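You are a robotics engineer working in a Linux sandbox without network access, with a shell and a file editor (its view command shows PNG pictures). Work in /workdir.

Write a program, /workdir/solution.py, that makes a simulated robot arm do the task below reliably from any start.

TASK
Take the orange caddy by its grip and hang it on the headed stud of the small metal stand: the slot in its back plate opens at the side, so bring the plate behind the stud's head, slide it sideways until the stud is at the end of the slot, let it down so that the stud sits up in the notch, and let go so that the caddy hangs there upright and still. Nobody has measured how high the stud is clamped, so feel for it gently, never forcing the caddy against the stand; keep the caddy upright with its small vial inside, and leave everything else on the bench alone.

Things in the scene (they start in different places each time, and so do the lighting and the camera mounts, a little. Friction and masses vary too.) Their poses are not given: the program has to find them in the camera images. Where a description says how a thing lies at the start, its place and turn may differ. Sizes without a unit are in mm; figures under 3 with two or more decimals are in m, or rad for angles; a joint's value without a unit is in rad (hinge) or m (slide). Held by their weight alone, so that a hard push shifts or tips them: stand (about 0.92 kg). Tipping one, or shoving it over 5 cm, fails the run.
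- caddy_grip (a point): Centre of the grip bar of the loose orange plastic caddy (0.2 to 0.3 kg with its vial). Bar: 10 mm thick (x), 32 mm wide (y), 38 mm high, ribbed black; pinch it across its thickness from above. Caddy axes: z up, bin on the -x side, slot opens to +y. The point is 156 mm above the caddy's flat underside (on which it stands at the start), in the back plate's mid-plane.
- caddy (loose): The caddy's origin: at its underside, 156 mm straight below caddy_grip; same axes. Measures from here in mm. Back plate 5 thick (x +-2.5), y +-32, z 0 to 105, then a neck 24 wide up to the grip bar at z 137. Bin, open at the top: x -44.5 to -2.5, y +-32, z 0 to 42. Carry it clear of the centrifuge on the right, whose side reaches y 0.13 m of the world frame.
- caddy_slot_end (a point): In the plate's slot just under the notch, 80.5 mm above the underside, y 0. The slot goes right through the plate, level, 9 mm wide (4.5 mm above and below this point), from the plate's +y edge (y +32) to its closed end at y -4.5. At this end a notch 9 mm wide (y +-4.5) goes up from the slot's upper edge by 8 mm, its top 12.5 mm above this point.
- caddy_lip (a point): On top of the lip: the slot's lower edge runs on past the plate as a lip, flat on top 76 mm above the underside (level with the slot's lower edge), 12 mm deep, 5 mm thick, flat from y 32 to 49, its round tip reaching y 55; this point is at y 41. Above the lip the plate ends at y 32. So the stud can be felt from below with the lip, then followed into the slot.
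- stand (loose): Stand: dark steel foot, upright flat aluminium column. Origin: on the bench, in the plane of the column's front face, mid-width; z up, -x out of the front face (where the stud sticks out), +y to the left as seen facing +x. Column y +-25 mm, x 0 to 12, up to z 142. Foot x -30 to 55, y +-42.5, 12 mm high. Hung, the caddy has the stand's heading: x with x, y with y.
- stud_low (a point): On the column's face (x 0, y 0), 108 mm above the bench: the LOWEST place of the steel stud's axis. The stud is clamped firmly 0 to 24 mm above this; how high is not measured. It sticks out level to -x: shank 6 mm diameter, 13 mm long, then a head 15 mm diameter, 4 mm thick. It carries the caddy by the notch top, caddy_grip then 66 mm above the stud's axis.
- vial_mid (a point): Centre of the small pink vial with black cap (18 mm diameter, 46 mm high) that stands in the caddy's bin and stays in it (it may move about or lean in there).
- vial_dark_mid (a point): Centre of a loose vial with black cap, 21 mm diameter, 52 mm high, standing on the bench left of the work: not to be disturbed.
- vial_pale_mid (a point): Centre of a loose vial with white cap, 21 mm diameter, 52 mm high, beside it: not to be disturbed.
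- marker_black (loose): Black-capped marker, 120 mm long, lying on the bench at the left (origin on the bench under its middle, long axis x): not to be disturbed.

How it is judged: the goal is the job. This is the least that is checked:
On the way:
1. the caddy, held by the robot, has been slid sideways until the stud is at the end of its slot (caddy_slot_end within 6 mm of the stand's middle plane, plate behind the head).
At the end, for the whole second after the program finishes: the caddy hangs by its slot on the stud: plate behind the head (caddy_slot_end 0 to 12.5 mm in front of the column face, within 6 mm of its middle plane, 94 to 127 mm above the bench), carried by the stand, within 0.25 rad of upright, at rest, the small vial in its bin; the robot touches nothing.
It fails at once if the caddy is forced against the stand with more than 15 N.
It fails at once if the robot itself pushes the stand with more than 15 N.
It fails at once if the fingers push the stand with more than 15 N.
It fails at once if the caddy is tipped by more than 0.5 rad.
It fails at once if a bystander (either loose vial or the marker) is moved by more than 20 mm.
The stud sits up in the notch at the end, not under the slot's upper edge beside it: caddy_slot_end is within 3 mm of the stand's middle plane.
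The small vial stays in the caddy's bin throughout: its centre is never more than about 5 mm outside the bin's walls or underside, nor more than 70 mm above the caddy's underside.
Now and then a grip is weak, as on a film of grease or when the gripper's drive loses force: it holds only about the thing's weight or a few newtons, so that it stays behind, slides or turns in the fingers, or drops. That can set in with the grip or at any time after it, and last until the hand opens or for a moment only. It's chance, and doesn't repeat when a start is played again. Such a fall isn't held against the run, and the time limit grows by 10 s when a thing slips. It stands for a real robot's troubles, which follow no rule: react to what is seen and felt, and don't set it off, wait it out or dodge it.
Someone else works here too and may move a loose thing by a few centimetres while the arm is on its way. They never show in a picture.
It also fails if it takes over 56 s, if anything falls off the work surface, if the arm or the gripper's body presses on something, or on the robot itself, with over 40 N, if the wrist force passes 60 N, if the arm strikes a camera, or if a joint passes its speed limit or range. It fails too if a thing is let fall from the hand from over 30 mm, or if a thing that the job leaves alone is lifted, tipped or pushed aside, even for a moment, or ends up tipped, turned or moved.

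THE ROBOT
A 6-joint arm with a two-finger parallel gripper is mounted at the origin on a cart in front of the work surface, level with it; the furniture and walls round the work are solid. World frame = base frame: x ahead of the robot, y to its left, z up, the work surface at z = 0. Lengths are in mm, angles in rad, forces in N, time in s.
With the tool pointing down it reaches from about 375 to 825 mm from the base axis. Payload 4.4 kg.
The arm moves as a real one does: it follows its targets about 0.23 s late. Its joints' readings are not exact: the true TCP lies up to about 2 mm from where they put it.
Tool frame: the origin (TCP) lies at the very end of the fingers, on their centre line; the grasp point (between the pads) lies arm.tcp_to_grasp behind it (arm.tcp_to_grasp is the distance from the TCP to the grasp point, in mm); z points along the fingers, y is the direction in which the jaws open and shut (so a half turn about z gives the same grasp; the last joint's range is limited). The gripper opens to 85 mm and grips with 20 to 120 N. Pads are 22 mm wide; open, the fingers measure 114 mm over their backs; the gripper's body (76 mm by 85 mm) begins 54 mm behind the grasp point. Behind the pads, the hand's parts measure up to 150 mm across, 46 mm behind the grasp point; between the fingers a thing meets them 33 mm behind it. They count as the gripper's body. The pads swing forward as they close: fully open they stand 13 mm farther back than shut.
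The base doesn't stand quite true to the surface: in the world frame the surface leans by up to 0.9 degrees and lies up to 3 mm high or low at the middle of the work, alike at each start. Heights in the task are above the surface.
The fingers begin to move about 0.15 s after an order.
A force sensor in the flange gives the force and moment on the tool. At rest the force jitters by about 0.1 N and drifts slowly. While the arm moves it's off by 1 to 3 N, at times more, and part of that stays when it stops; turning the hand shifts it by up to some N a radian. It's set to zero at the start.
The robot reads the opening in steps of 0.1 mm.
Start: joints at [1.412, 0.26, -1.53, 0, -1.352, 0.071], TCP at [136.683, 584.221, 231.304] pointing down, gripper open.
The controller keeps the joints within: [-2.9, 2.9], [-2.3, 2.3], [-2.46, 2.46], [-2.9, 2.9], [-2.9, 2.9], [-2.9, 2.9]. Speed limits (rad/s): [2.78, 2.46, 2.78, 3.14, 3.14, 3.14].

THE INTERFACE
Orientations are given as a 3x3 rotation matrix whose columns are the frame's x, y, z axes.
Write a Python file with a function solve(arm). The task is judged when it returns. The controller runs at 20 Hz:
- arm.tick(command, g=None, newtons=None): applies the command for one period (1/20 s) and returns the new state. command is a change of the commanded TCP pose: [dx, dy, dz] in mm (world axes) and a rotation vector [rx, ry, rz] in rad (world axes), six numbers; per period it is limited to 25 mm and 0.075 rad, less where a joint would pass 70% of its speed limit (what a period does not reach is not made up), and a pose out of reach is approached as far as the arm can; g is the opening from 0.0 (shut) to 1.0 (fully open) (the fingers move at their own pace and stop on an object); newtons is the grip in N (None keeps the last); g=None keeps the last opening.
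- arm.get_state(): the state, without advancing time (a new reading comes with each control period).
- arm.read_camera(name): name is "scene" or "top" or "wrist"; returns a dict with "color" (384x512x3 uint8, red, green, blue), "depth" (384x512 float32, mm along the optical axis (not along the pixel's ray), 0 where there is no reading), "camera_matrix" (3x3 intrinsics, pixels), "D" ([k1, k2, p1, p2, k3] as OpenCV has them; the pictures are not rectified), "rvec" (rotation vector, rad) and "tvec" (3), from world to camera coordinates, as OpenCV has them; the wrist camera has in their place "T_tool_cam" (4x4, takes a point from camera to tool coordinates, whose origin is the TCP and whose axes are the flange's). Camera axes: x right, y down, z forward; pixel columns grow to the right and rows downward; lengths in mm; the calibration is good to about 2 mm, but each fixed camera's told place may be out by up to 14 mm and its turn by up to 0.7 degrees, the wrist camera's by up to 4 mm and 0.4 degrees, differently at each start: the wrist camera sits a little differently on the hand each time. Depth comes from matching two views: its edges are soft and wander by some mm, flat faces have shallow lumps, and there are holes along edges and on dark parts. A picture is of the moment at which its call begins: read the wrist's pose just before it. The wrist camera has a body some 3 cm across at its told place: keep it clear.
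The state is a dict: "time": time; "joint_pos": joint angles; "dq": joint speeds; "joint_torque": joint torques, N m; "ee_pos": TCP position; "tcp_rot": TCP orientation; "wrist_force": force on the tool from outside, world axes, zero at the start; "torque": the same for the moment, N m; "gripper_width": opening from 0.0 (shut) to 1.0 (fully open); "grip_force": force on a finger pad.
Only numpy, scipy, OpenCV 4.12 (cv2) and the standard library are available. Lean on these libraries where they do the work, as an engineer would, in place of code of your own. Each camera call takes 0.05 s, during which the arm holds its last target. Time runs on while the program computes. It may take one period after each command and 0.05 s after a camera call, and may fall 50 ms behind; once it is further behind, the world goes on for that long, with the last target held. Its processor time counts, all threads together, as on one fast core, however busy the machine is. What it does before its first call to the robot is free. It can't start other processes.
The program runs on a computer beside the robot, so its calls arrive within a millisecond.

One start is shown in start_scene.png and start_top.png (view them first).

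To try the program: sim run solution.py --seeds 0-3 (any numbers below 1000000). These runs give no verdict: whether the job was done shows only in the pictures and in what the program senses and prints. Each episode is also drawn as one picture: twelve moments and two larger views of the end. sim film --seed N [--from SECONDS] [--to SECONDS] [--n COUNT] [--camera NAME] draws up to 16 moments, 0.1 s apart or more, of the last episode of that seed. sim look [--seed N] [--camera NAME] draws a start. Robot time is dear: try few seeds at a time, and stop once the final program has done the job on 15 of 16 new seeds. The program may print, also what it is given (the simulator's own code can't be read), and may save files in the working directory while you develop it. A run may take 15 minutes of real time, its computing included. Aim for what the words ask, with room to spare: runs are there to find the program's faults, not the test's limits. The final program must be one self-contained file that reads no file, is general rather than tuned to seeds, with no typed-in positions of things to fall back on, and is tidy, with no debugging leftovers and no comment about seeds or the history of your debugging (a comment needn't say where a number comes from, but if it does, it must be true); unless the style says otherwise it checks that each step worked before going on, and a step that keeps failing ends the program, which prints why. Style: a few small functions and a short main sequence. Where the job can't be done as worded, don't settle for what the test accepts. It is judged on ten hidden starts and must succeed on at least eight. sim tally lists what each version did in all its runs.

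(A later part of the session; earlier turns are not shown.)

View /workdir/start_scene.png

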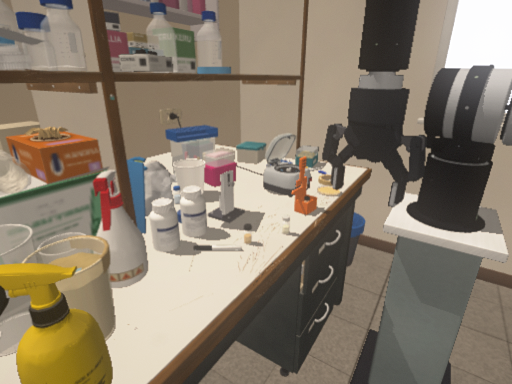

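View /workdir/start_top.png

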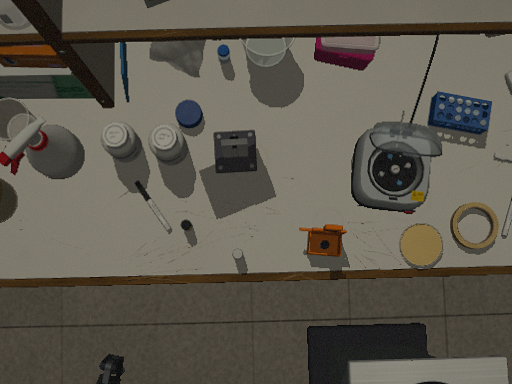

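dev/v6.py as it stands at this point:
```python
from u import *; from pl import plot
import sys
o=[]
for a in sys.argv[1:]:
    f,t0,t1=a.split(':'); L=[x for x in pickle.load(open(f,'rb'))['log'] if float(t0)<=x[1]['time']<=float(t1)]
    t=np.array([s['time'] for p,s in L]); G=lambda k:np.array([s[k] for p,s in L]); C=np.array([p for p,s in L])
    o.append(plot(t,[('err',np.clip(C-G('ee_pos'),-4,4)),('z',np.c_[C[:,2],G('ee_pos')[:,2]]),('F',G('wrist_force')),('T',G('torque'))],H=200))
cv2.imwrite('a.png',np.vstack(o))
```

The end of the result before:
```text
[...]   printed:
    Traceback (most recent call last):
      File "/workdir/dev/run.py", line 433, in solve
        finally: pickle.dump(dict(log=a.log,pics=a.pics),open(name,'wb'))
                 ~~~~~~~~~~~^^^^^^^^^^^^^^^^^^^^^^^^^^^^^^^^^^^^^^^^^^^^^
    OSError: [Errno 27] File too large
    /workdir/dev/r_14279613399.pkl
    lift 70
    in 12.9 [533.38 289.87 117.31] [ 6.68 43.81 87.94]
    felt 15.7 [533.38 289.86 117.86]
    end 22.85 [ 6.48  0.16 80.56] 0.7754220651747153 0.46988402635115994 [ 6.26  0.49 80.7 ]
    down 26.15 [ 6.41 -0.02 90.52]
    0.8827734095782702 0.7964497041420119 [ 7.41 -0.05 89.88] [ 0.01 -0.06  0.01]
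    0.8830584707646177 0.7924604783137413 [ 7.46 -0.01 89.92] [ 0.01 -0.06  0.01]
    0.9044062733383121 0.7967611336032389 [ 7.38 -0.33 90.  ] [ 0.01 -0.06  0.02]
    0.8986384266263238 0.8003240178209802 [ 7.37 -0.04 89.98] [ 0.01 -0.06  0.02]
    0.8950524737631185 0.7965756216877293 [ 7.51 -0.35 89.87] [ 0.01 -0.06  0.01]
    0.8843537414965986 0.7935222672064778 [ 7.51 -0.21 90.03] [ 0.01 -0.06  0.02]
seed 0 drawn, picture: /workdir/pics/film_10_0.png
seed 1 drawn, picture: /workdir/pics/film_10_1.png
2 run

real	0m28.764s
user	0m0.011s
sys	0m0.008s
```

```bash
cd /workdir/dev; ls -la r_*; python3 v6.py r_14279613182.pkl:8.5:16
```

View /workdir/dev/a.png

View /workdir/pics/film_10_1.png

```text
-rw-r--r-- 1 agent agent 42850672 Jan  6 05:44 r_14279613182.pkl
-rw-r--r-- 1 agent agent 67108864 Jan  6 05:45 r_14279613399.pkl
```

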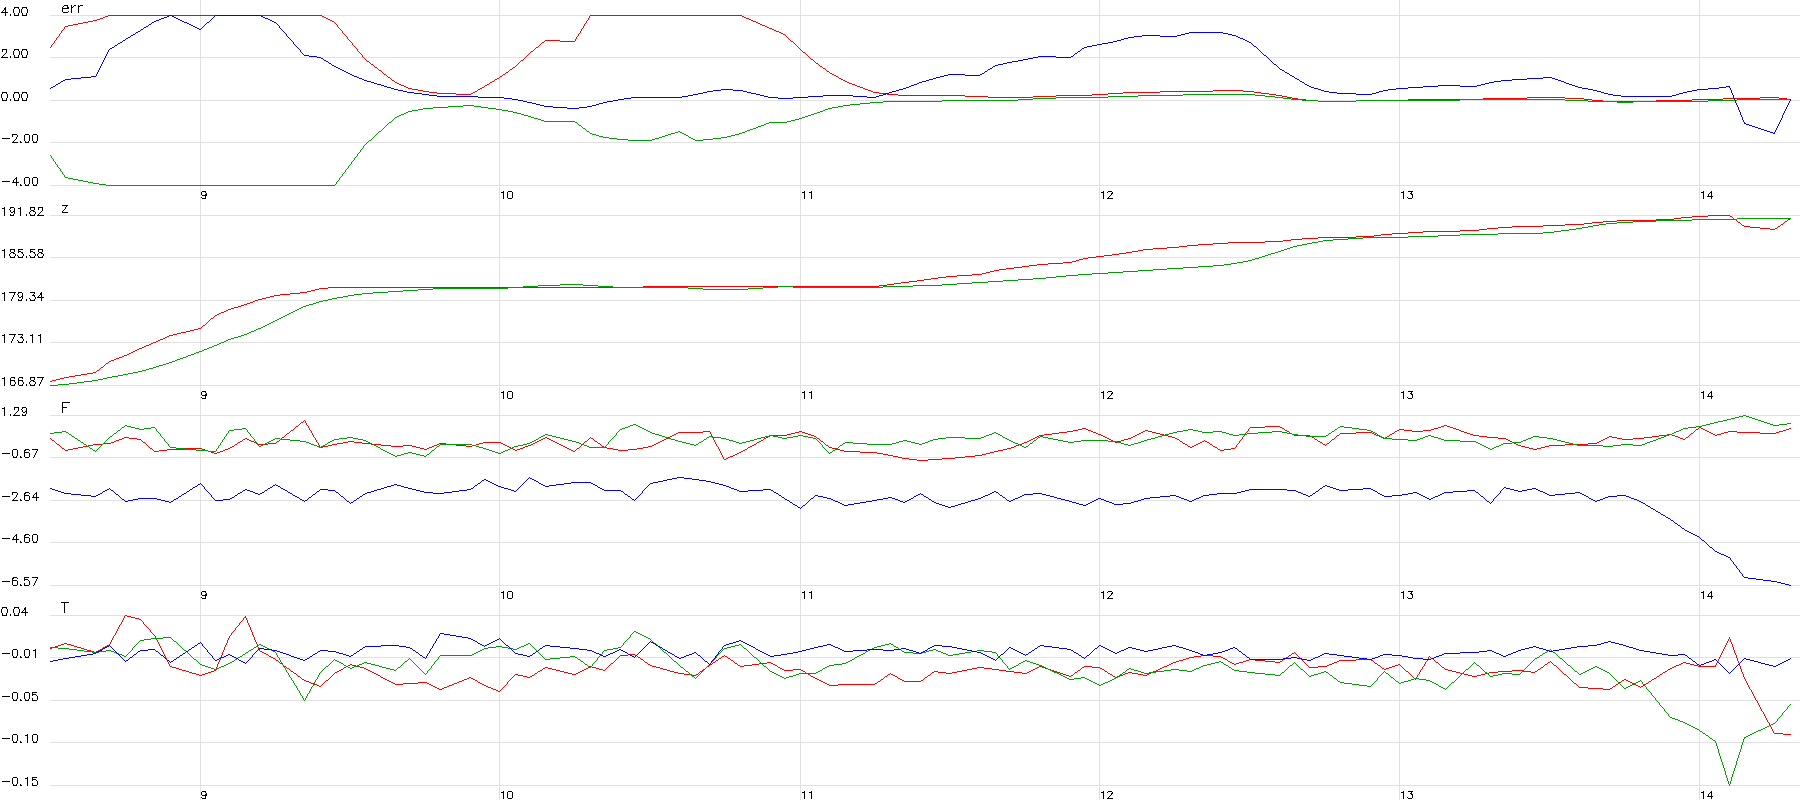

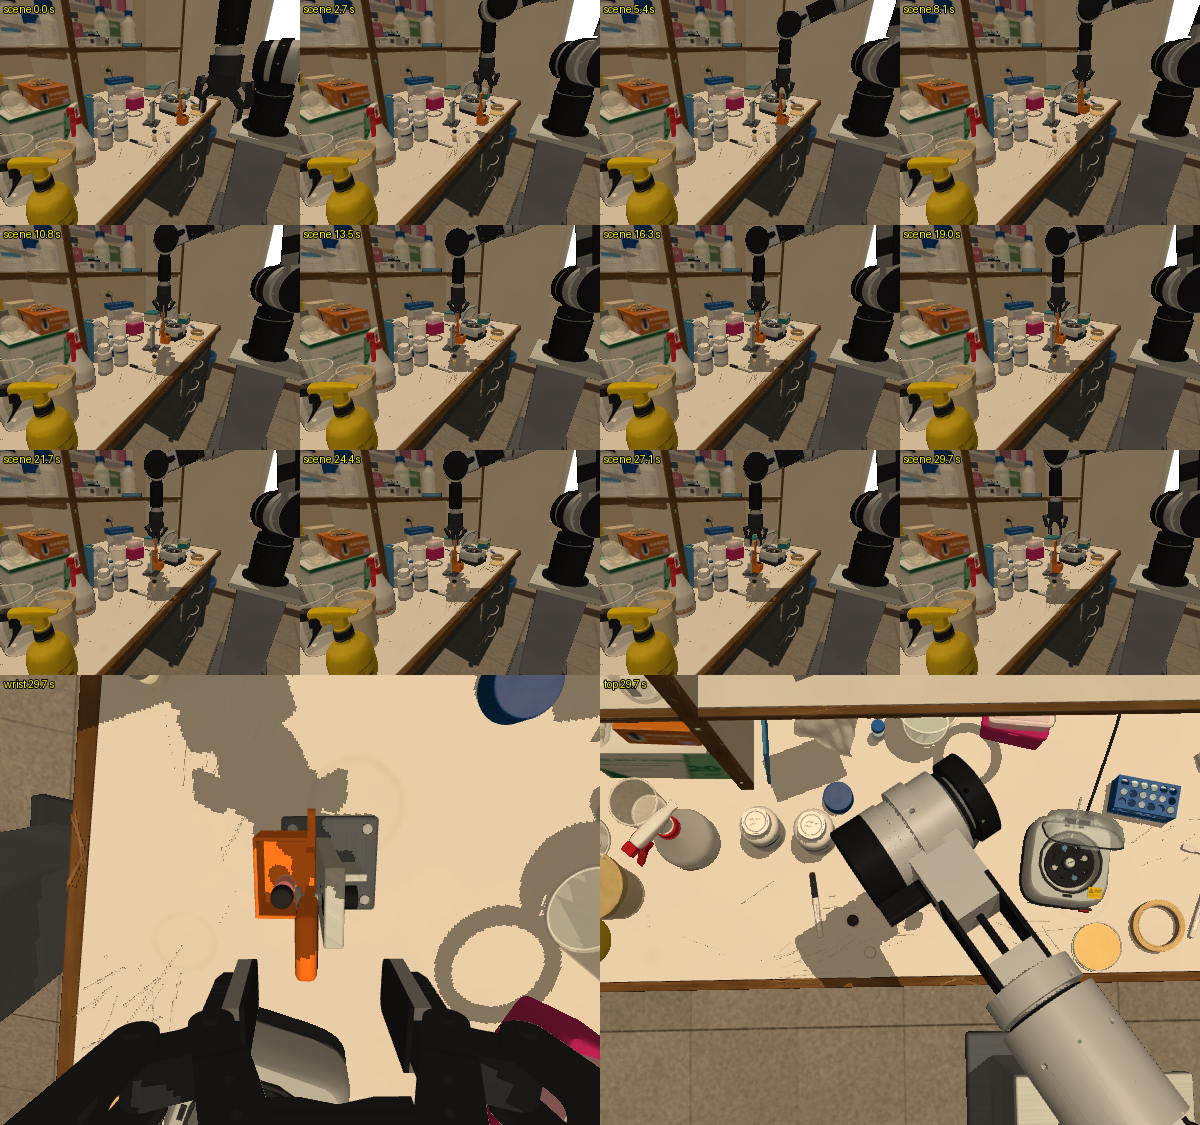

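```bash
cd /workdir; rm dev/r_14279613399.pkl; cat > solution.py <<'E'
"""Hang the orange caddy on the stand's stud.

Lengths are in mm and poses are 4x4 matrices. The top camera finds the caddy and the stand roughly;
box models fitted to the wrist camera's depth then give both in one picture, so that the camera's
mounting error cancels. The stud's height is felt with the lip. While the caddy is held, the wrist
camera watches it for slips.
"""
import cv2
import numpy as np
from scipy import ndimage
from scipy.spatial.transform import Rotation

# Boxes in each thing's own frame: x from, x to, y from, y to, z from, z to.
CADDY = np.array([
    [-2.5, 2.5, -32, 32, 0, 76], [-2.5, 2.5, -32, 32, 85, 105], [-2.5, 2.5, -32, -4.5, 76, 85],  # plate
    [-2.5, 2.5, 32, 53, 64, 76], [-2.5, 2.5, -12, 12, 105, 137], [-5, 5, -16, 16, 137, 175],  # lip, neck, bar
    [-42, -2.5, -29.5, 29.5, 0, 2.5], [-44.5, -42, -32, 32, 0, 42],  # the bin's floor and walls
    [-42, -2.5, -32, -29.5, 0, 42], [-42, -2.5, 29.5, 32, 0, 42]])
STAND = np.array([[0, 12, -25, 25, 0, 142], [-30, 55, -42.5, 42.5, 0, 12],  # column, foot
                  [-200, 200, -200, 200, -50, 0]])  # the bench under it
CORNERS = [[x, y, 0] for x in (-44.5, 2.5) for y in (-32, 32)]  # of the caddy's underside
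GRIP, LIP, SLOT, NOTCH = 156, 76, 80.5, 90  # heights on the caddy; NOTCH is the stud's axis when it hangs
FEEL_Y, MOUTH_Y = 44, 37  # places on the lip: for feeling, and just outside the slot
GAP = 6.5  # from the column's face to the middle of the stud's shank
CENTRIFUGE_Y = 130

HAND = np.array([[0, 1, 0, 0], [1, 0, 0, 0], [0, 0, -1, 0], [0, 0, 0, 1.0]])  # the camera on the lip's side
START_TCP = [136.683, 584.221, 231.304]
REACH = 825
PERIOD = 0.05
OPEN = 0.45
GRIP_FORCE = 60
TOUCH = 1.2  # N that count as touching the stud
SLIP = 3.5  # mm of movement in the fingers that count as a slip


class Failure(Exception):
    """A step did not work."""


class Slipped(Failure):
    """The caddy has moved in the fingers."""


# ---------------------------------------------------------------- geometry

def pose(position=(0, 0, 0), turn=(0, 0, 0)):
    T = np.eye(4)
    T[:3, :3], T[:3, 3] = Rotation.from_rotvec(turn).as_matrix(), position
    return T


def apply(T, points):
    return np.asarray(points) @ T[:3, :3].T + T[:3, 3]


def local(T, points):
    return (np.asarray(points) - T[:3, 3]) @ T[:3, :3]


def level(T):
    return pose(T[:3, 3], [0, 0, np.arctan2(T[1, 0], T[0, 0])])


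def shift(a, b):
    """The most that the caddy's underside, lip or grip differs between two poses."""
    marks = [[0, 0, 0], [0, FEEL_Y, LIP], [0, 0, GRIP]]
    return np.linalg.norm(apply(a, marks) - apply(b, marks), axis=1).max()


def before(stand, x, y, z):
    """A pose of the caddy in front of the stand, moved left if it would come near the centrifuge."""
    caddy = stand @ pose([x, y, z])
    return caddy @ pose([0, max(0, CENTRIFUGE_Y + 10 - apply(caddy, CORNERS)[:, 1].min()), 0])


def facing(boxes, eye):
    """Lower and upper corners of those faces of the boxes that are turned towards the eye."""
    low, high = boxes[:, ::2], boxes[:, 1::2]
    nearest = np.clip(eye, low, high)
    box, axis = np.nonzero(nearest != eye)
    flat = np.eye(3, dtype=bool)[axis]
    return np.where(flat, nearest[box], low[box]), np.where(flat, nearest[box], high[box])


def fit(boxes, points, eye, T, count):
    """Robust ICP of a box model from pose T. Returns the pose and the share of the points that lie on it."""
    if len(points) < 100:
        return T, 0.0
    points = points[::len(points) // count + 1]
    for scale in (12, 8, 8, 5, 5, 3, 3, 2, 2, 1.5, 1.5, 1.5, 1.5):
        p = local(T, points)
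        offsets = p[:, None] - np.clip(p[:, None], *facing(boxes, local(T, eye)))
        offset = offsets[np.arange(len(p)), np.einsum("ijk,ijk->ij", offsets, offsets).argmin(1)]
        distance = np.linalg.norm(offset, axis=1) + 1e-9
        normal, weight = offset / distance[:, None], 1 / (1 + (distance / scale) ** 2)
        J = np.c_[normal, np.cross(p, normal) / 100] * weight[:, None]
        step = np.linalg.solve(J.T @ J + 0.1 * np.eye(6), J.T @ (distance * weight))
        T = T @ pose(step[:3], step[3:] / 100)
    return T, np.mean(distance < 2)


# ---------------------------------------------------------------- vision

class View:
    """One picture as world points, with masks of those within reach: all, the orange ones, the others."""

    def __init__(self, image, rays, camera):
        self.eye = camera[:3, 3]
        self.points = cv2.transform(rays * image["depth"][..., None], camera[:3])
        x, y, z = self.points.transpose(2, 0, 1)
        self.usable = (image["depth"] > 0) & (np.hypot(x, y) < REACH) & (z > -40)
        orange = cv2.inRange(cv2.cvtColor(image["color"], cv2.COLOR_RGB2HSV), (6, 140, 40), (18, 255, 255))
        self.orange = self.usable & (orange > 0)
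        self.other = self.usable & (cv2.dilate(orange, np.ones((3, 3))) == 0)

    def height(self, points):
        """Height of points above the bench's plane."""
        low = self.points[self.usable & (self.points[..., 2] < 40)][::20]
        A, plane = np.c_[low[:, :2], np.ones(len(low))], np.array([0, 0, np.median(low[:, 2])])
        for tolerance in (12, 7, 4, 4):
            on = abs(A @ plane - low[:, 2]) < tolerance
            plane = np.linalg.lstsq(A[on], low[on, 2], rcond=None)[0]
        return points[..., 2] - points[..., :2] @ plane[:2] - plane[2]


def pixel_rays(image):
    pixels = np.indices(image["depth"].shape)[::-1].reshape(2, -1).T.astype(np.float32)
    flat = cv2.undistortPoints(pixels[:, None], image["camera_matrix"], image["D"])
    return cv2.convertPointsToHomogeneous(flat).reshape(*image["depth"].shape, 3)


def blobs(mask, least):
    labels, _ = ndimage.label(cv2.dilate(mask.astype(np.uint8), np.ones((3, 3))))
    return [mask & (labels == i) for i in np.flatnonzero(np.bincount(labels[mask]) >= least)]


def upright_guess(view, height, blob, band):
    """Upright pose on the bench under the blob's highest points, its y axis along its upper `band` mm."""
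    peak = np.percentile(height[blob], 95)
    top = blob & (height > peak - 12)
    y = np.linalg.eigh(np.cov(view.points[blob & (height > peak - band)][:, :2].T))[1][:, 1]
    under = view.points[top] - np.outer(height[top], [0, 0, 1])
    return pose(np.median(under, 0), [0, 0, np.arctan(-y[0] / y[1])])


def fit_caddy(view, guess):
    points = view.points[view.orange]
    near = np.all(abs(local(guess, points) - [-20, 10, 70]) < [50, 80, 130], axis=1)
    return fit(CADDY, points[near], view.eye, guess, 1500)


def find_caddy(view):
    """The caddy is the largest orange thing on the bench."""
    height = view.height(view.points)
    found = blobs(view.orange & (height > 15) & (height < 220), 100)
    if not found:
        raise Failure("the caddy is not in view")
    blob = max(found, key=np.sum)
    return fit(CADDY, view.points[blob], view.eye, upright_guess(view, height, blob, 110), 1500)


def fit_stand(view, guess):
    points = view.points[view.other]
    near = np.all(abs(local(guess, points) - [12, 0, 60]) < [55, 55, 90], axis=1)
    return fit(STAND, points[near], view.eye, guess, 3000)


def find_stand(view):
    """The stand is the tall thing that has most points of its foot's height around it."""
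    height = view.height(view.points)
    foot = view.points[view.other & (abs(height - 12) < 4)][:, :2]
    guesses = [upright_guess(view, height, blob, 12) for blob in blobs(view.other & (abs(height - 110) < 40), 50)]
    if not guesses:
        raise Failure("the stand is not in view")
    guess = max(guesses, key=lambda T: np.sum(np.linalg.norm(foot - T[:2, 3], axis=1) < 50))
    return fit_stand(view, fit_stand(view, guess @ pose([-5, 0, 0]))[0])


def stud_height(view, stand):
    """Height of the stud's axis as far as the camera can tell it, from the top of the shank."""
    p = local(stand, view.points[view.other])
    shank = p[np.all(abs(p - [-7, 0, 123]) < [3, 1.5, 17], axis=1), 2]
    if len(shank) < 10:
        raise Failure("the stud is not in view")
    return np.median(shank) - 3


def carry_height(view, caddy, stand):
    """Low, so that a slipping caddy has not far to go, unless a small thing stands near the way."""
    height = view.height(view.points)
    start = apply(caddy, [-21, 0, 0])[:2]
    way = apply(stand, [-80, -30, 0])[:2] - start
    for blob in blobs(view.usable & (height > 18), 20):
        offset = np.median(view.points[blob][:, :2], 0) - start
        along = min(1, offset @ way / (way @ way))
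        if height[blob].max() < 70 and np.linalg.norm(offset) > 42 and along > 0:
            if np.linalg.norm(offset - along * way) < 90:
                return 70
    return 25


# ---------------------------------------------------------------- the robot

class Robot:
    """Keeps the commanded tool pose (target) and, while it is held, the caddy's pose in the hand (hold)."""

    def __init__(self, arm):
        self.arm, self.state = arm, arm.get_state()
        self.target = self.tool()
        self.target[:3, 3] = START_TCP
        self.hold, self.looked, self.rays = None, 0.0, {}
        self.forces, self.zero = [], np.zeros(3)

    def tool(self):
        return pose(self.state["ee_pos"], Rotation.from_matrix(self.state["tcp_rot"]).as_rotvec())

    def caddy(self):
        return self.tool() @ self.hold

    def tick(self, target, opening=None):
        turn = Rotation.from_matrix(target[:3, :3] @ self.target[:3, :3].T).as_rotvec()
        self.state = self.arm.tick(np.r_[target[:3, 3] - self.target[:3, 3], turn], opening, GRIP_FORCE)
        self.target = target
        self.forces.append(self.state["wrist_force"])

    def wait(self, seconds, opening=None):
        for _ in range(round(seconds / PERIOD)):
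            self.tick(self.target, opening)

    def look(self, name="wrist"):
        self.state = self.arm.get_state()
        self.looked, image = self.state["time"], self.arm.read_camera(name)
        if name not in self.rays:
            self.rays[name] = pixel_rays(image)
        if name == "wrist":
            return View(image, self.rays[name], self.tool() @ image["T_tool_cam"])
        return View(image, self.rays[name], np.linalg.inv(pose(image["tvec"], image["rvec"])))

    def check_hold(self, view):
        """The caddy's pose in the hand as the view shows it. Raises Slipped if that has changed."""
        expected = self.caddy()
        seen, match = fit_caddy(view, expected)
        if match < 0.5:
            seen, match = max((seen, match), find_caddy(view), key=lambda result: result[1])
        hold = np.linalg.inv(self.tool()) @ seen
        if shift(seen, expected) > SLIP:
            self.hold = hold
            raise Slipped(f"the caddy moved {shift(seen, expected):.0f} mm in the fingers")
        return hold

    def watch(self):
        if self.hold is not None and self.state["time"] - self.looked > 0.3:
            self.check_hold(self.look())

    def pinching(self):
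        return 6 < self.state["gripper_width"] * 85 < 14

    def tare(self):
        self.zero = np.median(self.forces[-7:], 0)

    def load(self):
        return np.median(self.forces[-3:], 0) - self.zero

    def bumped(self, limit=3.0):
        return np.linalg.norm(self.load()) > limit

    def move(self, goal, speed, stop=None, even=False):
        """Straight move, eased unless `even`. Returns True if stop() cut it short."""
        start, began = self.target, self.arm.get_state()["time"]
        way = goal[:3, 3] - start[:3, 3]
        turn = Rotation.from_matrix(goal[:3, :3] @ start[:3, :3].T).as_rotvec()
        duration = max(np.linalg.norm(way) / speed, np.linalg.norm(turn) / 0.4) + (0.01 if even else 0.3)
        done = 0.0
        while done < 1:
            done = min(1.0, done + 1.5 * PERIOD / duration, done + 22 / 1.6 / (np.linalg.norm(way) + 1e-9),
                       (self.arm.get_state()["time"] + PERIOD - began) / duration)
            share = done if even else (1 - np.cos(np.pi * done)) / 2
            target = pose(turn=share * turn) @ start
            target[:3, 3] = start[:3, 3] + share * way
            self.tick(target)
            if stop and stop():
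                return True
            self.watch()
        return False

    def settle(self, tolerance=1.0, stop=None):
        """Waits for the arm to arrive: it lags, and a joint that reverses sticks for up to a second."""
        for _ in range(40):
            self.tick(self.target)
            if stop and stop():
                return True
            error = np.linalg.norm(self.state["ee_pos"] - self.target[:3, 3])
            if error < tolerance and abs(self.state["dq"]).max() < 0.01 * tolerance:
                break
            self.watch()
        return False

    def go(self, goal, speed, tolerance=1.0, stop=None, even=False):
        """Moves and waits to arrive. If stop() cuts it short, halts where the arm is and returns True."""
        stopped = self.move(goal, speed, stop, even) or self.settle(tolerance, stop)
        if stopped:
            self.tick(pose(self.state["ee_pos"] - self.target[:3, 3]) @ self.target)
        return stopped

    def placing(self, caddy):
        """The tool pose that gives the held caddy this pose."""
        return caddy @ np.linalg.inv(self.hold)

    def aim(self, stud, y, z):
        """The tool pose, not turned, that puts the point (y, z) of the caddy's plate on the stud's shank."""
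        return pose(stud - apply(self.target @ self.hold, [GAP, y, z])) @ self.target


# ---------------------------------------------------------------- the steps

def despite_slips(step, *arguments):
    """Runs a step that must be seen through, starting it afresh from the new hold after each slip."""
    for _ in range(15):
        try:
            return step(*arguments)
        except Slipped as slip:
            print(f"{step.__name__}: {slip}")
    raise Failure("the caddy keeps slipping")


def pick(robot, caddy):
    """Closes in on the caddy, looking again after each move, and pinches its bar."""
    grasp, above = pose([0, 0, GRIP + 1 - robot.arm.tcp_to_grasp]) @ HAND, pose([0, 0, 65])
    robot.wait(0.1, OPEN)
    for _ in range(4):
        robot.go(above @ level(caddy) @ grasp, 170, 3)
        expected, (caddy, match) = caddy, find_caddy(robot.look())
        if match < 0.6 or caddy[2, 2] < np.cos(0.45):
            caddy = pose([*caddy[:2, 3], expected[2, 3]])
            continue
        if shift(caddy, expected) > 8:
            robot.move(above @ caddy @ grasp, 100)
        robot.tare()
        blocked = robot.go(caddy @ grasp, 70, 1.5, lambda: robot.bumped(6))
        expected, (caddy, match) = caddy, find_caddy(robot.look())
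        if not blocked and match > 0.6 and shift(caddy, expected) < 5:
            robot.wait(0.7, 0.0)
            if robot.pinching():
                caddy, _ = fit_caddy(robot.look(), caddy)
                robot.hold = np.linalg.inv(robot.tool()) @ caddy
                return
            robot.wait(0.6, OPEN)
        robot.move(above @ robot.target, 100)
    raise Failure("could not take hold of the caddy")


def sight(robot):
    """Measures the caddy in the hand and the stand in one picture. Returns the stand and the picture."""
    view = robot.look()
    robot.hold = robot.check_hold(view)
    stand, match = find_stand(view)
    if match < 0.6:
        raise Failure("the stand is not seen clearly")
    return stand, view


def carry(robot, stand, lift):
    """Lifts the caddy and takes it to a place in front of the stand. Returns the stand as seen from there."""
    lifted = pose([0, 0, lift]) @ level(robot.caddy())
    robot.go(robot.placing(lifted), 60, 3)
    x = local(stand, lifted[:3, 3])[0]
    if x > -60:
        robot.move(robot.placing(pose(stand[:3, 0] * (-75 - x)) @ lifted), 100)
    goal = level(before(stand, -75, -30, 0))
    goal[2, 3] = lifted[2, 3]
    robot.go(robot.placing(goal), 120, 3)
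    return sight(robot)[0]


def enter(robot, stand):
    """Passes the lip under the stud's head. Returns the stand and the stud's root as seen."""
    robot.go(robot.placing(before(stand, -32, -FEEL_Y, 32)), 60)
    for _ in range(3):
        expected, (stand, view) = stand, sight(robot)
        height = stud_height(view, stand)
        robot.go(robot.placing(before(stand, -26, -FEEL_Y, height - LIP - 12)), 40, 1.5)
        if shift(stand, expected) < 6:
            robot.tare()
            if robot.go(robot.placing(stand @ pose([-GAP, -FEEL_Y, height - LIP - 12])), 25, 1, robot.bumped):
                raise Failure("the lip did not pass under the stud's head")
            return stand, apply(stand, [0, 0, height])
    raise Failure("the stand does not stay in one place")


def feel(robot, stud):
    """Raises the lip until it touches the stud, then lines the slot up. Returns the stud's root as felt."""
    if robot.move(robot.aim(stud, FEEL_Y, LIP + 5.5), 6, robot.bumped, even=True):
        raise Failure("the lip met something below the stud")
    robot.tare()
    if not robot.go(robot.aim(stud, FEEL_Y, LIP), 2, 0.5, lambda: robot.load()[2] < -TOUCH, even=True):
        raise Failure("the lip did not feel the stud")
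    stud = stud + [0, 0, LIP + 2.6 - local(robot.caddy(), stud)[2]]  # the shank's radius, less some give
    robot.go(robot.aim(stud, FEEL_Y, SLOT), 40, 0.5, even=True)
    return stud


def thread(robot, stud, y, z, speed, tolerance=0.5):
    """Guides the plate's point (y, z) to the stud. Where it binds, it gives way and corrects the stud's place."""
    for _ in range(5):
        if not robot.go(robot.aim(stud, y, z), speed, tolerance, robot.bumped, even=True):
            return stud
        away = robot.load() / np.linalg.norm(robot.load())
        print(f"the caddy binds on the stud with {robot.load().round(1)} N")
        stud = stud + 0.8 * away
        robot.go(pose(1.5 * away) @ robot.target, 40, 0.5, even=True)
        robot.tare()
    raise Failure("the caddy keeps binding on the stud")


def hang(robot, stand, stud):
    """Slides the slot over the stud to its end and lets the caddy down until the notch rests on the stud."""
    def remeasure(stud):
        view = robot.look()
        robot.hold = robot.check_hold(view)
        seen, match = fit_stand(view, stand)
        return apply(seen, local(stand, stud) * [0, 0, 1]) if match > 0.6 else stud

    for _ in range(3):
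        _, y, z = local(robot.caddy(), stud)
        if abs(y) > 2.5 or z < SLOT + 4:
            stud = remeasure(thread(robot, stud, 0, SLOT, 12))
            stud = thread(robot, stud, 0, SLOT, 5, 0.7)
            stud = thread(robot, stud, 0, NOTCH - 2.5, 5, 2.5)
        robot.tare()
        robot.go(robot.aim(stud, 0, NOTCH + 0.7), 2, 0.5, lambda: robot.load()[2] > TOUCH, even=True)
        stud = remeasure(stud)
        _, y, z = local(robot.caddy(), stud)
        if abs(y) < 2.5 and z > NOTCH - 3:
            return stud
    raise Failure("the stud does not go into the notch")


def lower(robot, clearance):
    """Lowers the held caddy until its underside is this far above the bench."""
    robot.settle(3)
    view = robot.look()
    robot.hold = robot.check_hold(view)
    drop = view.height(apply(robot.caddy(), CORNERS)).min() - clearance
    if drop > 1 and robot.pinching():
        robot.tare()
        robot.go(pose([0, 0, -drop]) @ robot.target, 35, 2, lambda: robot.bumped(5))


def back_out(robot, stand):
    x = local(stand, robot.caddy()[:3, 3])[0]
    if x > -45 and robot.pinching():
        lower(robot, 15)
        place = level(before(stand, -50, *local(stand, robot.caddy()[:3, 3])[1:]))[:3, 3]
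        robot.go(pose((place - robot.caddy()[:3, 3]) * [1, 1, 0]) @ robot.target, 50, 3)


def let_go(robot):
    """Opens the fingers and rises clear. Returns the pose that the caddy had."""
    caddy, robot.hold = robot.caddy(), None
    robot.wait(0.7, OPEN)
    robot.go(pose([0, 0, 45]) @ robot.target, 70, 3)
    return caddy


def check_hanging(robot, caddy, stud):
    """Waits until the caddy hangs still and upright with the stud in its notch."""
    for _ in range(8):
        robot.wait(0.4)
        last, (caddy, match) = caddy, fit_caddy(robot.look(), caddy)
        _, y, z = local(caddy, stud)
        if match < 0.6 or abs(y) > 3 or abs(z - NOTCH) > 3 or caddy[2, 2] < np.cos(0.2):
            raise Failure("the caddy does not hang by its notch")
        if shift(caddy, last) < 1:
            return robot.wait(1.0)
    raise Failure("the caddy does not come to rest")


def reach_slot(robot):
    """Brings the slot's mouth to the stud; if that goes wrong, puts the caddy down and grips it anew."""
    view = robot.look("top")
    (caddy, _), (stand, _) = find_caddy(view), find_stand(view)
    lift = carry_height(view, caddy, stand)
    for _ in range(4):
        pick(robot, caddy)
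        try:
            stand = carry(robot, stand, lift)
            stand, stud = enter(robot, stand)
            stud = feel(robot, stud)
            robot.tare()
            return stand, thread(robot, stud, MOUTH_Y, SLOT, 12)
        except Failure as failure:
            print(f"gripping anew: {failure}")
            despite_slips(back_out, robot, stand)
            despite_slips(lower, robot, 1)
            caddy = let_go(robot)
    raise Failure("could not bring the slot to the stud")


def solve(arm):
    robot = Robot(arm)
    try:
        stand, stud = reach_slot(robot)
        stud = despite_slips(hang, robot, stand, stud)
        check_hanging(robot, let_go(robot), stud)
        print("the caddy hangs on the stud")
    except Failure as failure:
        print(f"stopped: {failure}")
E
cd dev; cat > harness.py <<'E'

import pickle, time as _t, traceback, sys
np.set_printoptions(suppress=True,precision=2,linewidth=160)
_solve=solve
class _A:
    def __init__(s,a): s.a=a; s.tcp_to_grasp=a.tcp_to_grasp; s.log=[]; s.pics=[]; s.c=np.array(START_TCP); s.marks={}
    def get_state(s): return s.a.get_state()
    def tick(s,c,g=None,n=None):
        g=_fault(s,g)
        st=s.a.tick(c,g,n); s.c=s.c+c[:3]; s.log.append((s.c,st)); return st
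    def read_camera(s,n):
        st=s.a.get_state(); c=s.a.read_camera(n); who=sys._getframe(2).f_code.co_name
        if who!='watch' and len(s.pics)<38: s.pics.append((who,st,c))
        return c
def _fault(s,g): return g
def _wrap(name):
    f=globals()[name]
    def w(robot,*a):
        A=robot.arm; i=len(A.log); t=A.get_state()['time']; A.marks[name]=t; r=None
        try: r=f(robot,*a); return r
        finally:
            F=np.array([s['wrist_force'] for _,s in A.log[max(i-5,0):]]); d=F-np.median(F[:5],0); x=''
            if name=='carry': x='lift %d'%a[1]
            if name=='feel' and r is not None: x='felt-seen %.2f'%(r-a[0])[2]
            if name=='enter' and r is not None: x='stand %s yaw %.2f stud %.1f'%(r[0][:2,3].round(),np.arctan2(r[0][1,0],r[0][0,0]),local(*r)[2])
            if name=='hang' and r is not None: x='stud in caddy %s'%local(robot.caddy(),r)
            if name=='pick': x='caddy %s'%robot.caddy()[:2,3].round() if robot.hold is not None else ''
            if name=='check_hanging':
                v=robot.look(); c,m=fit_caddy(v,a[0]); s,m2=find_stand(v); x='END slot_end in stand %s rot %s stud in caddy %s'%(local(s,apply(c,[0,0,SLOT])),Rotation.from_matrix(s[:3,:3].T@c[:3,:3]).as_rotvec(),local(c,a[1]))
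            print('%-6s %.1f-%.1f Fz %.1f..%.1f Fxy %.1f grip %.0f'%(name[:6],t,A.get_state()['time'],d[:,2].min(),d[:,2].max(),np.hypot(d[:,0],d[:,1]).max(),min(s['grip_force'] for _,s in A.log[i:] or A.log[-1:])),x)
    w.__name__=name; globals()[name]=w
for _n in 'pick carry enter feel hang lower let_go check_hanging'.split(): _wrap(_n)
def solve(arm):
    a=_A(arm); name='/workdir/dev/r_%d.pkl'%(_t.time()*1e6%1e11); print(name)
    try: _solve(a)
    except Exception: print(traceback.format_exc()[-900:])
    finally: pickle.dump(dict(log=a.log,pics=a.pics),open(name,'wb'))
E
cat > t2.py <<'E'
import sys; sys.path.insert(0,'..')
from solution import *
import pickle,glob
np.set_printoptions(suppress=True,precision=3,linewidth=160)
def S(T): return np.r_[T[:3,3].round(1),Rotation.from_matrix(T[:3,:3]).as_rotvec()]
def V(c,s=None):
    return View(c,pixel_rays(c),np.linalg.inv(pose(c['tvec'],c['rvec'])) if 'rvec' in c else pose(s['ee_pos'],Rotation.from_matrix(s['tcp_rot']).as_rotvec())@c['T_tool_cam'])
if __name__=='__main__':
  for f in sorted(glob.glob('g_*.pkl')):
    v=V(pickle.load(open(f,'rb'))['top'])
    (a,qa),(b,qb)=find_caddy(v),find_stand(v); print(S(a),round(qa,2),S(b),round(qb,2),carry_height(v,a,b))
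  for f in sorted(glob.glob('e_*.pkl')):
    for n,s,c in pickle.load(open(f,'rb'))['pics']:
        v=V(c,s)
        try: b,q=find_stand(v); print(n,'stand',S(b),round(q,2),round(stud_height(v,b),2))
        except Failure as e: print(n,e)
        if n[0]in'ch': a,q=find_caddy(v); print(n,'caddy',S(a),round(q,2))
E
python3 t2.py
```

```text
[412.4   204.8    -9.1     0.05    0.021  -0.035] 0.55 [526.8   316.     -6.7     0.038   0.003   0.152] 0.48 25
[424.1   217.7     3.5    -0.038   0.004  -0.3  ] 0.53 [581.6   363.2     5.     -0.005   0.004  -0.056] 0.45 25
[537.7   284.8     5.3    -0.012  -0.002  -0.313] 0.63 [609.7   225.5     8.4     0.01   -0.009  -0.194] 0.48 25
[413.4   438.3     3.      0.     -0.007   0.162] 0.54 [603.    362.1     4.7     0.005  -0.005  -0.296] 0.47 25
st1 stand [534.5   290.6     1.7     0.007  -0.009   0.22 ] 0.92 115.77
st2 stand [534.4   290.6     1.6     0.008  -0.009   0.215] 0.91 115.46
c1 the stud is not in view
c1 caddy [420.2   181.8    -0.4     0.011  -0.006  -0.074] 0.92
c2 stand [533.7   291.7     1.5     0.01   -0.01    0.219] 0.92 115.86
c2 caddy [419.7   181.7    -0.5     0.012  -0.002  -0.073] 0.92
c3 the stud is not in view
c3 caddy [420.    182.2    -0.5     0.014  -0.004  -0.07 ] 0.92
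c4 the stud is not in view
c4 caddy [408.9   182.9    -0.3     0.013  -0.001  -0.026] 0.92
c5 stand [533.7   292.      1.5     0.012  -0.009   0.222] 0.92 115.76
c5 caddy [407.3   184.6    23.      0.02    0.016  -0.038] 0.91
h1 stand [534.4   291.1     1.6     0.008  -0.01    0.225] 0.93 115.7
h1 caddy [476.9   236.5    23.8     0.019   0.018   0.222] 0.91
h2 stand [534.3   290.7     1.7     0.007  -0.008   0.22 ] 0.91 115.67
h2 caddy [501.2   241.9    23.7     0.019   0.017   0.22 ] 0.91
st1 stand [596.7   357.5     2.5     0.012  -0.003  -0.286] 0.91 128.4
st2 stand [596.8   357.6     2.6     0.014  -0.001  -0.297] 0.88 128.28
c1 the stud is not in view
c1 caddy [406.1   432.9     2.3     0.015  -0.004   0.19 ] 0.91
c2 the stud is not in view
c2 caddy [406.5   432.7     2.5     0.013  -0.011   0.182] 0.86
c3 the stand is not in view
c3 caddy [406.6   433.1     2.6     0.014  -0.008   0.181] 0.89
c4 the stud is not in view
c4 caddy [410.    433.7     2.5     0.012   0.014   0.16 ] 0.94
c5 the stud is not in view
c5 caddy [409.4   432.3    30.7    -0.051   0.021   0.168] 0.73
h1 stand [597.    357.4     2.6     0.012  -0.003  -0.291] 0.9 128.65
h1 caddy [523.    325.7    30.2    -0.068   0.039  -0.275] 0.64
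h2 stand [596.9   357.1     2.8     0.01   -0.002  -0.293] 0.89 128.38
h2 caddy [547.2   318.3    30.3    -0.056   0.036  -0.276] 0.68
```

```bash
cd /workdir; python3 - <<'E'
t=open('solution.py').read()
def rep(a,b):
    global t
    assert t.count(a)==1,a
    t=t.replace(a,b)
rep('''    return fit(CADDY, view.points[blob], view.eye, upright_guess(view, height, blob, 110), 1500)''',
'''    raised = pose([0, 0, max(0, np.percentile(height[blob], 97) - 175)])
    return fit(CADDY, view.points[blob], view.eye, raised @ upright_guess(view, height, blob, 110), 1500)''')
rep("if match < 0.5:\n            seen","if match < 0.8:\n            seen")
rep('''done + 1.5 * PERIOD / duration, done + 22 / 1.6 / (np.linalg.norm(way) + 1e-9),
                       (self.arm.get_state()["time"] + PERIOD - began) / duration)''','''done + 1.5 * PERIOD / duration, (self.arm.get_state()["time"] + PERIOD - began) / duration)''')
rep("before(stand, -26, -FEEL_Y, height - LIP - 12)), 40, 1.5)","stand @ pose([-24, -FEEL_Y, height - LIP - 12])), 40, 1.5)")
a=t.index("def back_out"); b=t.index("def let_go")
t=t[:a]+'''def back_out(robot, stand):
    """If the caddy is at the stand, takes it out from behind the stud's head and clear of the foot."""
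    if local(stand, robot.caddy()[:3, 3])[0] > -45 and robot.pinching():
        y = local(robot.caddy(), apply(stand, [0, 0, 120]))[1]
        if y < FEEL_Y - 2:
            robot.go(pose(stand[:3, 1] * (y - FEEL_Y)) @ robot.target, 30, 2)
        lower(robot, 15)
        x, y, z = local(stand, robot.caddy()[:3, 3])
        robot.move(pose(stand[:3, 0] * min(0, -28 - x)) @ robot.target, 50)
        robot.go(pose(before(stand, -55, y, z)[:3, 3] - (robot.target @ robot.hold)[:3, 3]) @ robot.target, 50, 3)


'''+t[b:]
open('solution.py','w').write(t)
E
cd dev; python3 t2.py | grep caddy; rm r_*; cat ../solution.py harness.py > run.py; cd ..; time sim run dev/run.py --seeds 0-3
```

```text
c1 caddy [420.2   181.8    -0.4     0.011  -0.006  -0.074] 0.92
c2 caddy [419.7   181.7    -0.5     0.012  -0.002  -0.073] 0.92
c3 caddy [420.    182.2    -0.5     0.014  -0.004  -0.07 ] 0.92
c4 caddy [408.9   182.9    -0.3     0.013  -0.001  -0.026] 0.92
c5 caddy [407.4   184.6    23.1     0.02    0.011  -0.038] 0.92
h1 caddy [477.1   236.5    23.8     0.02    0.012   0.219] 0.91
h2 caddy [501.3   241.9    23.7     0.019   0.014   0.218] 0.91
c1 caddy [406.1   432.9     2.3     0.015  -0.004   0.19 ] 0.91
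c2 caddy [406.5   432.7     2.5     0.013  -0.011   0.182] 0.86
c3 caddy [406.6   433.1     2.6     0.014  -0.008   0.181] 0.89
c4 caddy [410.    433.7     2.5     0.012   0.014   0.16 ] 0.94
c5 caddy [409.3   433.3    31.4     0.01    0.02    0.158] 0.93
h1 caddy [523.7   327.1    31.4     0.015   0.018  -0.284] 0.93
h2 caddy [547.8   319.5    31.3     0.016   0.017  -0.286] 0.93
seed 0: ran (29.5 s)
  peaks (forces smoothed over 0.04 s; joint_speed as a share of its limit): {'wrist_N': 11.53, 'joint_speed': 0.21}
  printed:
    /workdir/dev/r_14508736950.pkl
    pick   0.1-5.3 Fz -1.0..11.8 Fxy 2.9 grip 0 caddy [406. 433.]
    carry  5.3-8.1 Fz -14.8..0.5 Fxy 4.1 grip 58 lift 25
    enter  8.1-11.5 Fz -1.0..0.5 Fxy 1.5 grip 58 stand [597. 357.] yaw -0.30 stud 128.6
    feel   11.5-16.4 Fz -3.7..0.6 Fxy 1.3 grip 58 felt-seen 0.29
    hang   17.6-24.4 Fz -0.7..4.0 Fxy 2.0 grip 59 stud in caddy [ 6.21  0.16 90.62]
    let_go 24.4-26.2 Fz -3.7..0.2 Fxy 1.2 grip 0 
    check_ 26.2-28.2 Fz -0.8..0.9 Fxy 0.7 grip 0 END slot_end in stand [ -5.66  -0.55 119.11] rot [-0.02 -0.04  0.01] stud in caddy [ 6.15  0.28 90.35]
    the caddy hangs on the stud
seed 1: ran (31.05 s)
  peaks (forces smoothed over 0.04 s; joint_speed as a share of its limit): {'wrist_N': 5.57, 'joint_speed': 0.18}
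  printed:
    /workdir/dev/r_14508846225.pkl
    pick   0.1-6.4 Fz -2.3..1.5 Fxy 2.2 grip 0 caddy [417. 182.]
    carry  6.4-8.8 Fz -1.4..0.9 Fxy 1.8 grip 60 lift 25
    enter  8.8-12.9 Fz -0.6..1.2 Fxy 1.0 grip 60 stand [534. 291.] yaw 0.22 stud 115.8
    feel   12.9-17.8 Fz -3.8..0.3 Fxy 1.6 grip 59 felt-seen 0.23
    hang   19.1-25.9 Fz -0.7..3.8 Fxy 1.3 grip 60 stud in caddy [ 6.55  0.14 90.38]
    let_go 25.9-27.8 Fz -1.8..2.2 Fxy 1.3 grip 0 
    check_ 27.8-29.8 Fz -1.1..0.1 Fxy 0.8 grip 0 END slot_end in stand [ -6.98   0.39 106.41] rot [ 0.01 -0.06  0.02] stud in caddy [ 7.55 -0.   89.77]
    the caddy hangs on the stud
seed 2: ran (30.45 s)
  peaks (forces smoothed over 0.04 s; joint_speed as a share of its limit): {'wrist_N': 11.52, 'joint_speed': 0.17}; upsets: ['stand was moved 19 mm at 4.9 s']
  printed:
    /workdir/dev/r_14508816061.pkl
    pick   0.1-6.4 Fz -1.2..11.8 Fxy 2.0 grip 0 caddy [527. 277.]
    carry  6.4-8.7 Fz -15.2..0.3 Fxy 3.5 grip 58 lift 25
    enter  8.7-12.2 Fz -0.7..1.0 Fxy 1.1 grip 58 stand [616. 210.] yaw -0.25 stud 118.3
    feel   12.2-17.0 Fz -3.5..0.7 Fxy 1.2 grip 58 felt-seen -0.16
    hang   18.5-25.4 Fz -0.8..3.1 Fxy 1.3 grip 59 stud in caddy [ 6.15 -0.08 89.87]
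    let_go 25.4-27.2 Fz -1.9..2.3 Fxy 1.0 grip 0 
    check_ 27.2-29.1 Fz -0.1..0.8 Fxy 0.6 grip 0 END slot_end in stand [ -5.8    0.5  108.74] rot [-0.   -0.04  0.  ] stud in caddy [ 6.   -0.54 89.51]
    the caddy hangs on the stud
seed 3: ran (30.45 s)
  peaks (forces smoothed over 0.04 s; joint_speed as a share of its limit): {'wrist_N': 16.52, 'joint_speed': 0.17}; upsets: ['stand was moved 25 mm at 3.9 s']
  printed:
    /workdir/dev/r_14508872718.pkl
    pick   0.1-6.2 Fz -1.6..13.8 Fxy 2.0 grip 0 caddy [424. 233.]
    carry  6.2-8.8 Fz -17.3..3.6 Fxy 3.6 grip 58 lift 25
    enter  8.8-12.2 Fz -0.9..0.9 Fxy 1.4 grip 58 stand [570. 395.] yaw 0.02 stud 118.0
    feel   12.2-17.1 Fz -2.7..0.6 Fxy 1.1 grip 58 felt-seen 0.39
    hang   18.4-25.4 Fz -0.9..2.5 Fxy 1.4 grip 59 stud in caddy [ 6.03  0.1  90.41]
    let_go 25.4-27.2 Fz -1.2..1.7 Fxy 1.2 grip 0 
    check_ 27.2-29.1 Fz -0.9..0.5 Fxy 0.8 grip 0 END slot_end in stand [ -5.79  -0.54 108.63] rot [-0.01 -0.04  0.01] stud in caddy [ 6.11  0.48 90.03]
    the caddy hangs on the stud
seed 0 drawn, picture: /workdir/pics/film_14_0.png
seed 1 drawn, picture: /workdir/pics/film_14_1.png
seed 2 drawn, picture: /workdir/pics/film_14_2.png
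seed 3 drawn, picture: /workdir/pics/film_14_3.png
4 run

real	0m41.610s
user	0m0.024s
sys	0m0.000s
```

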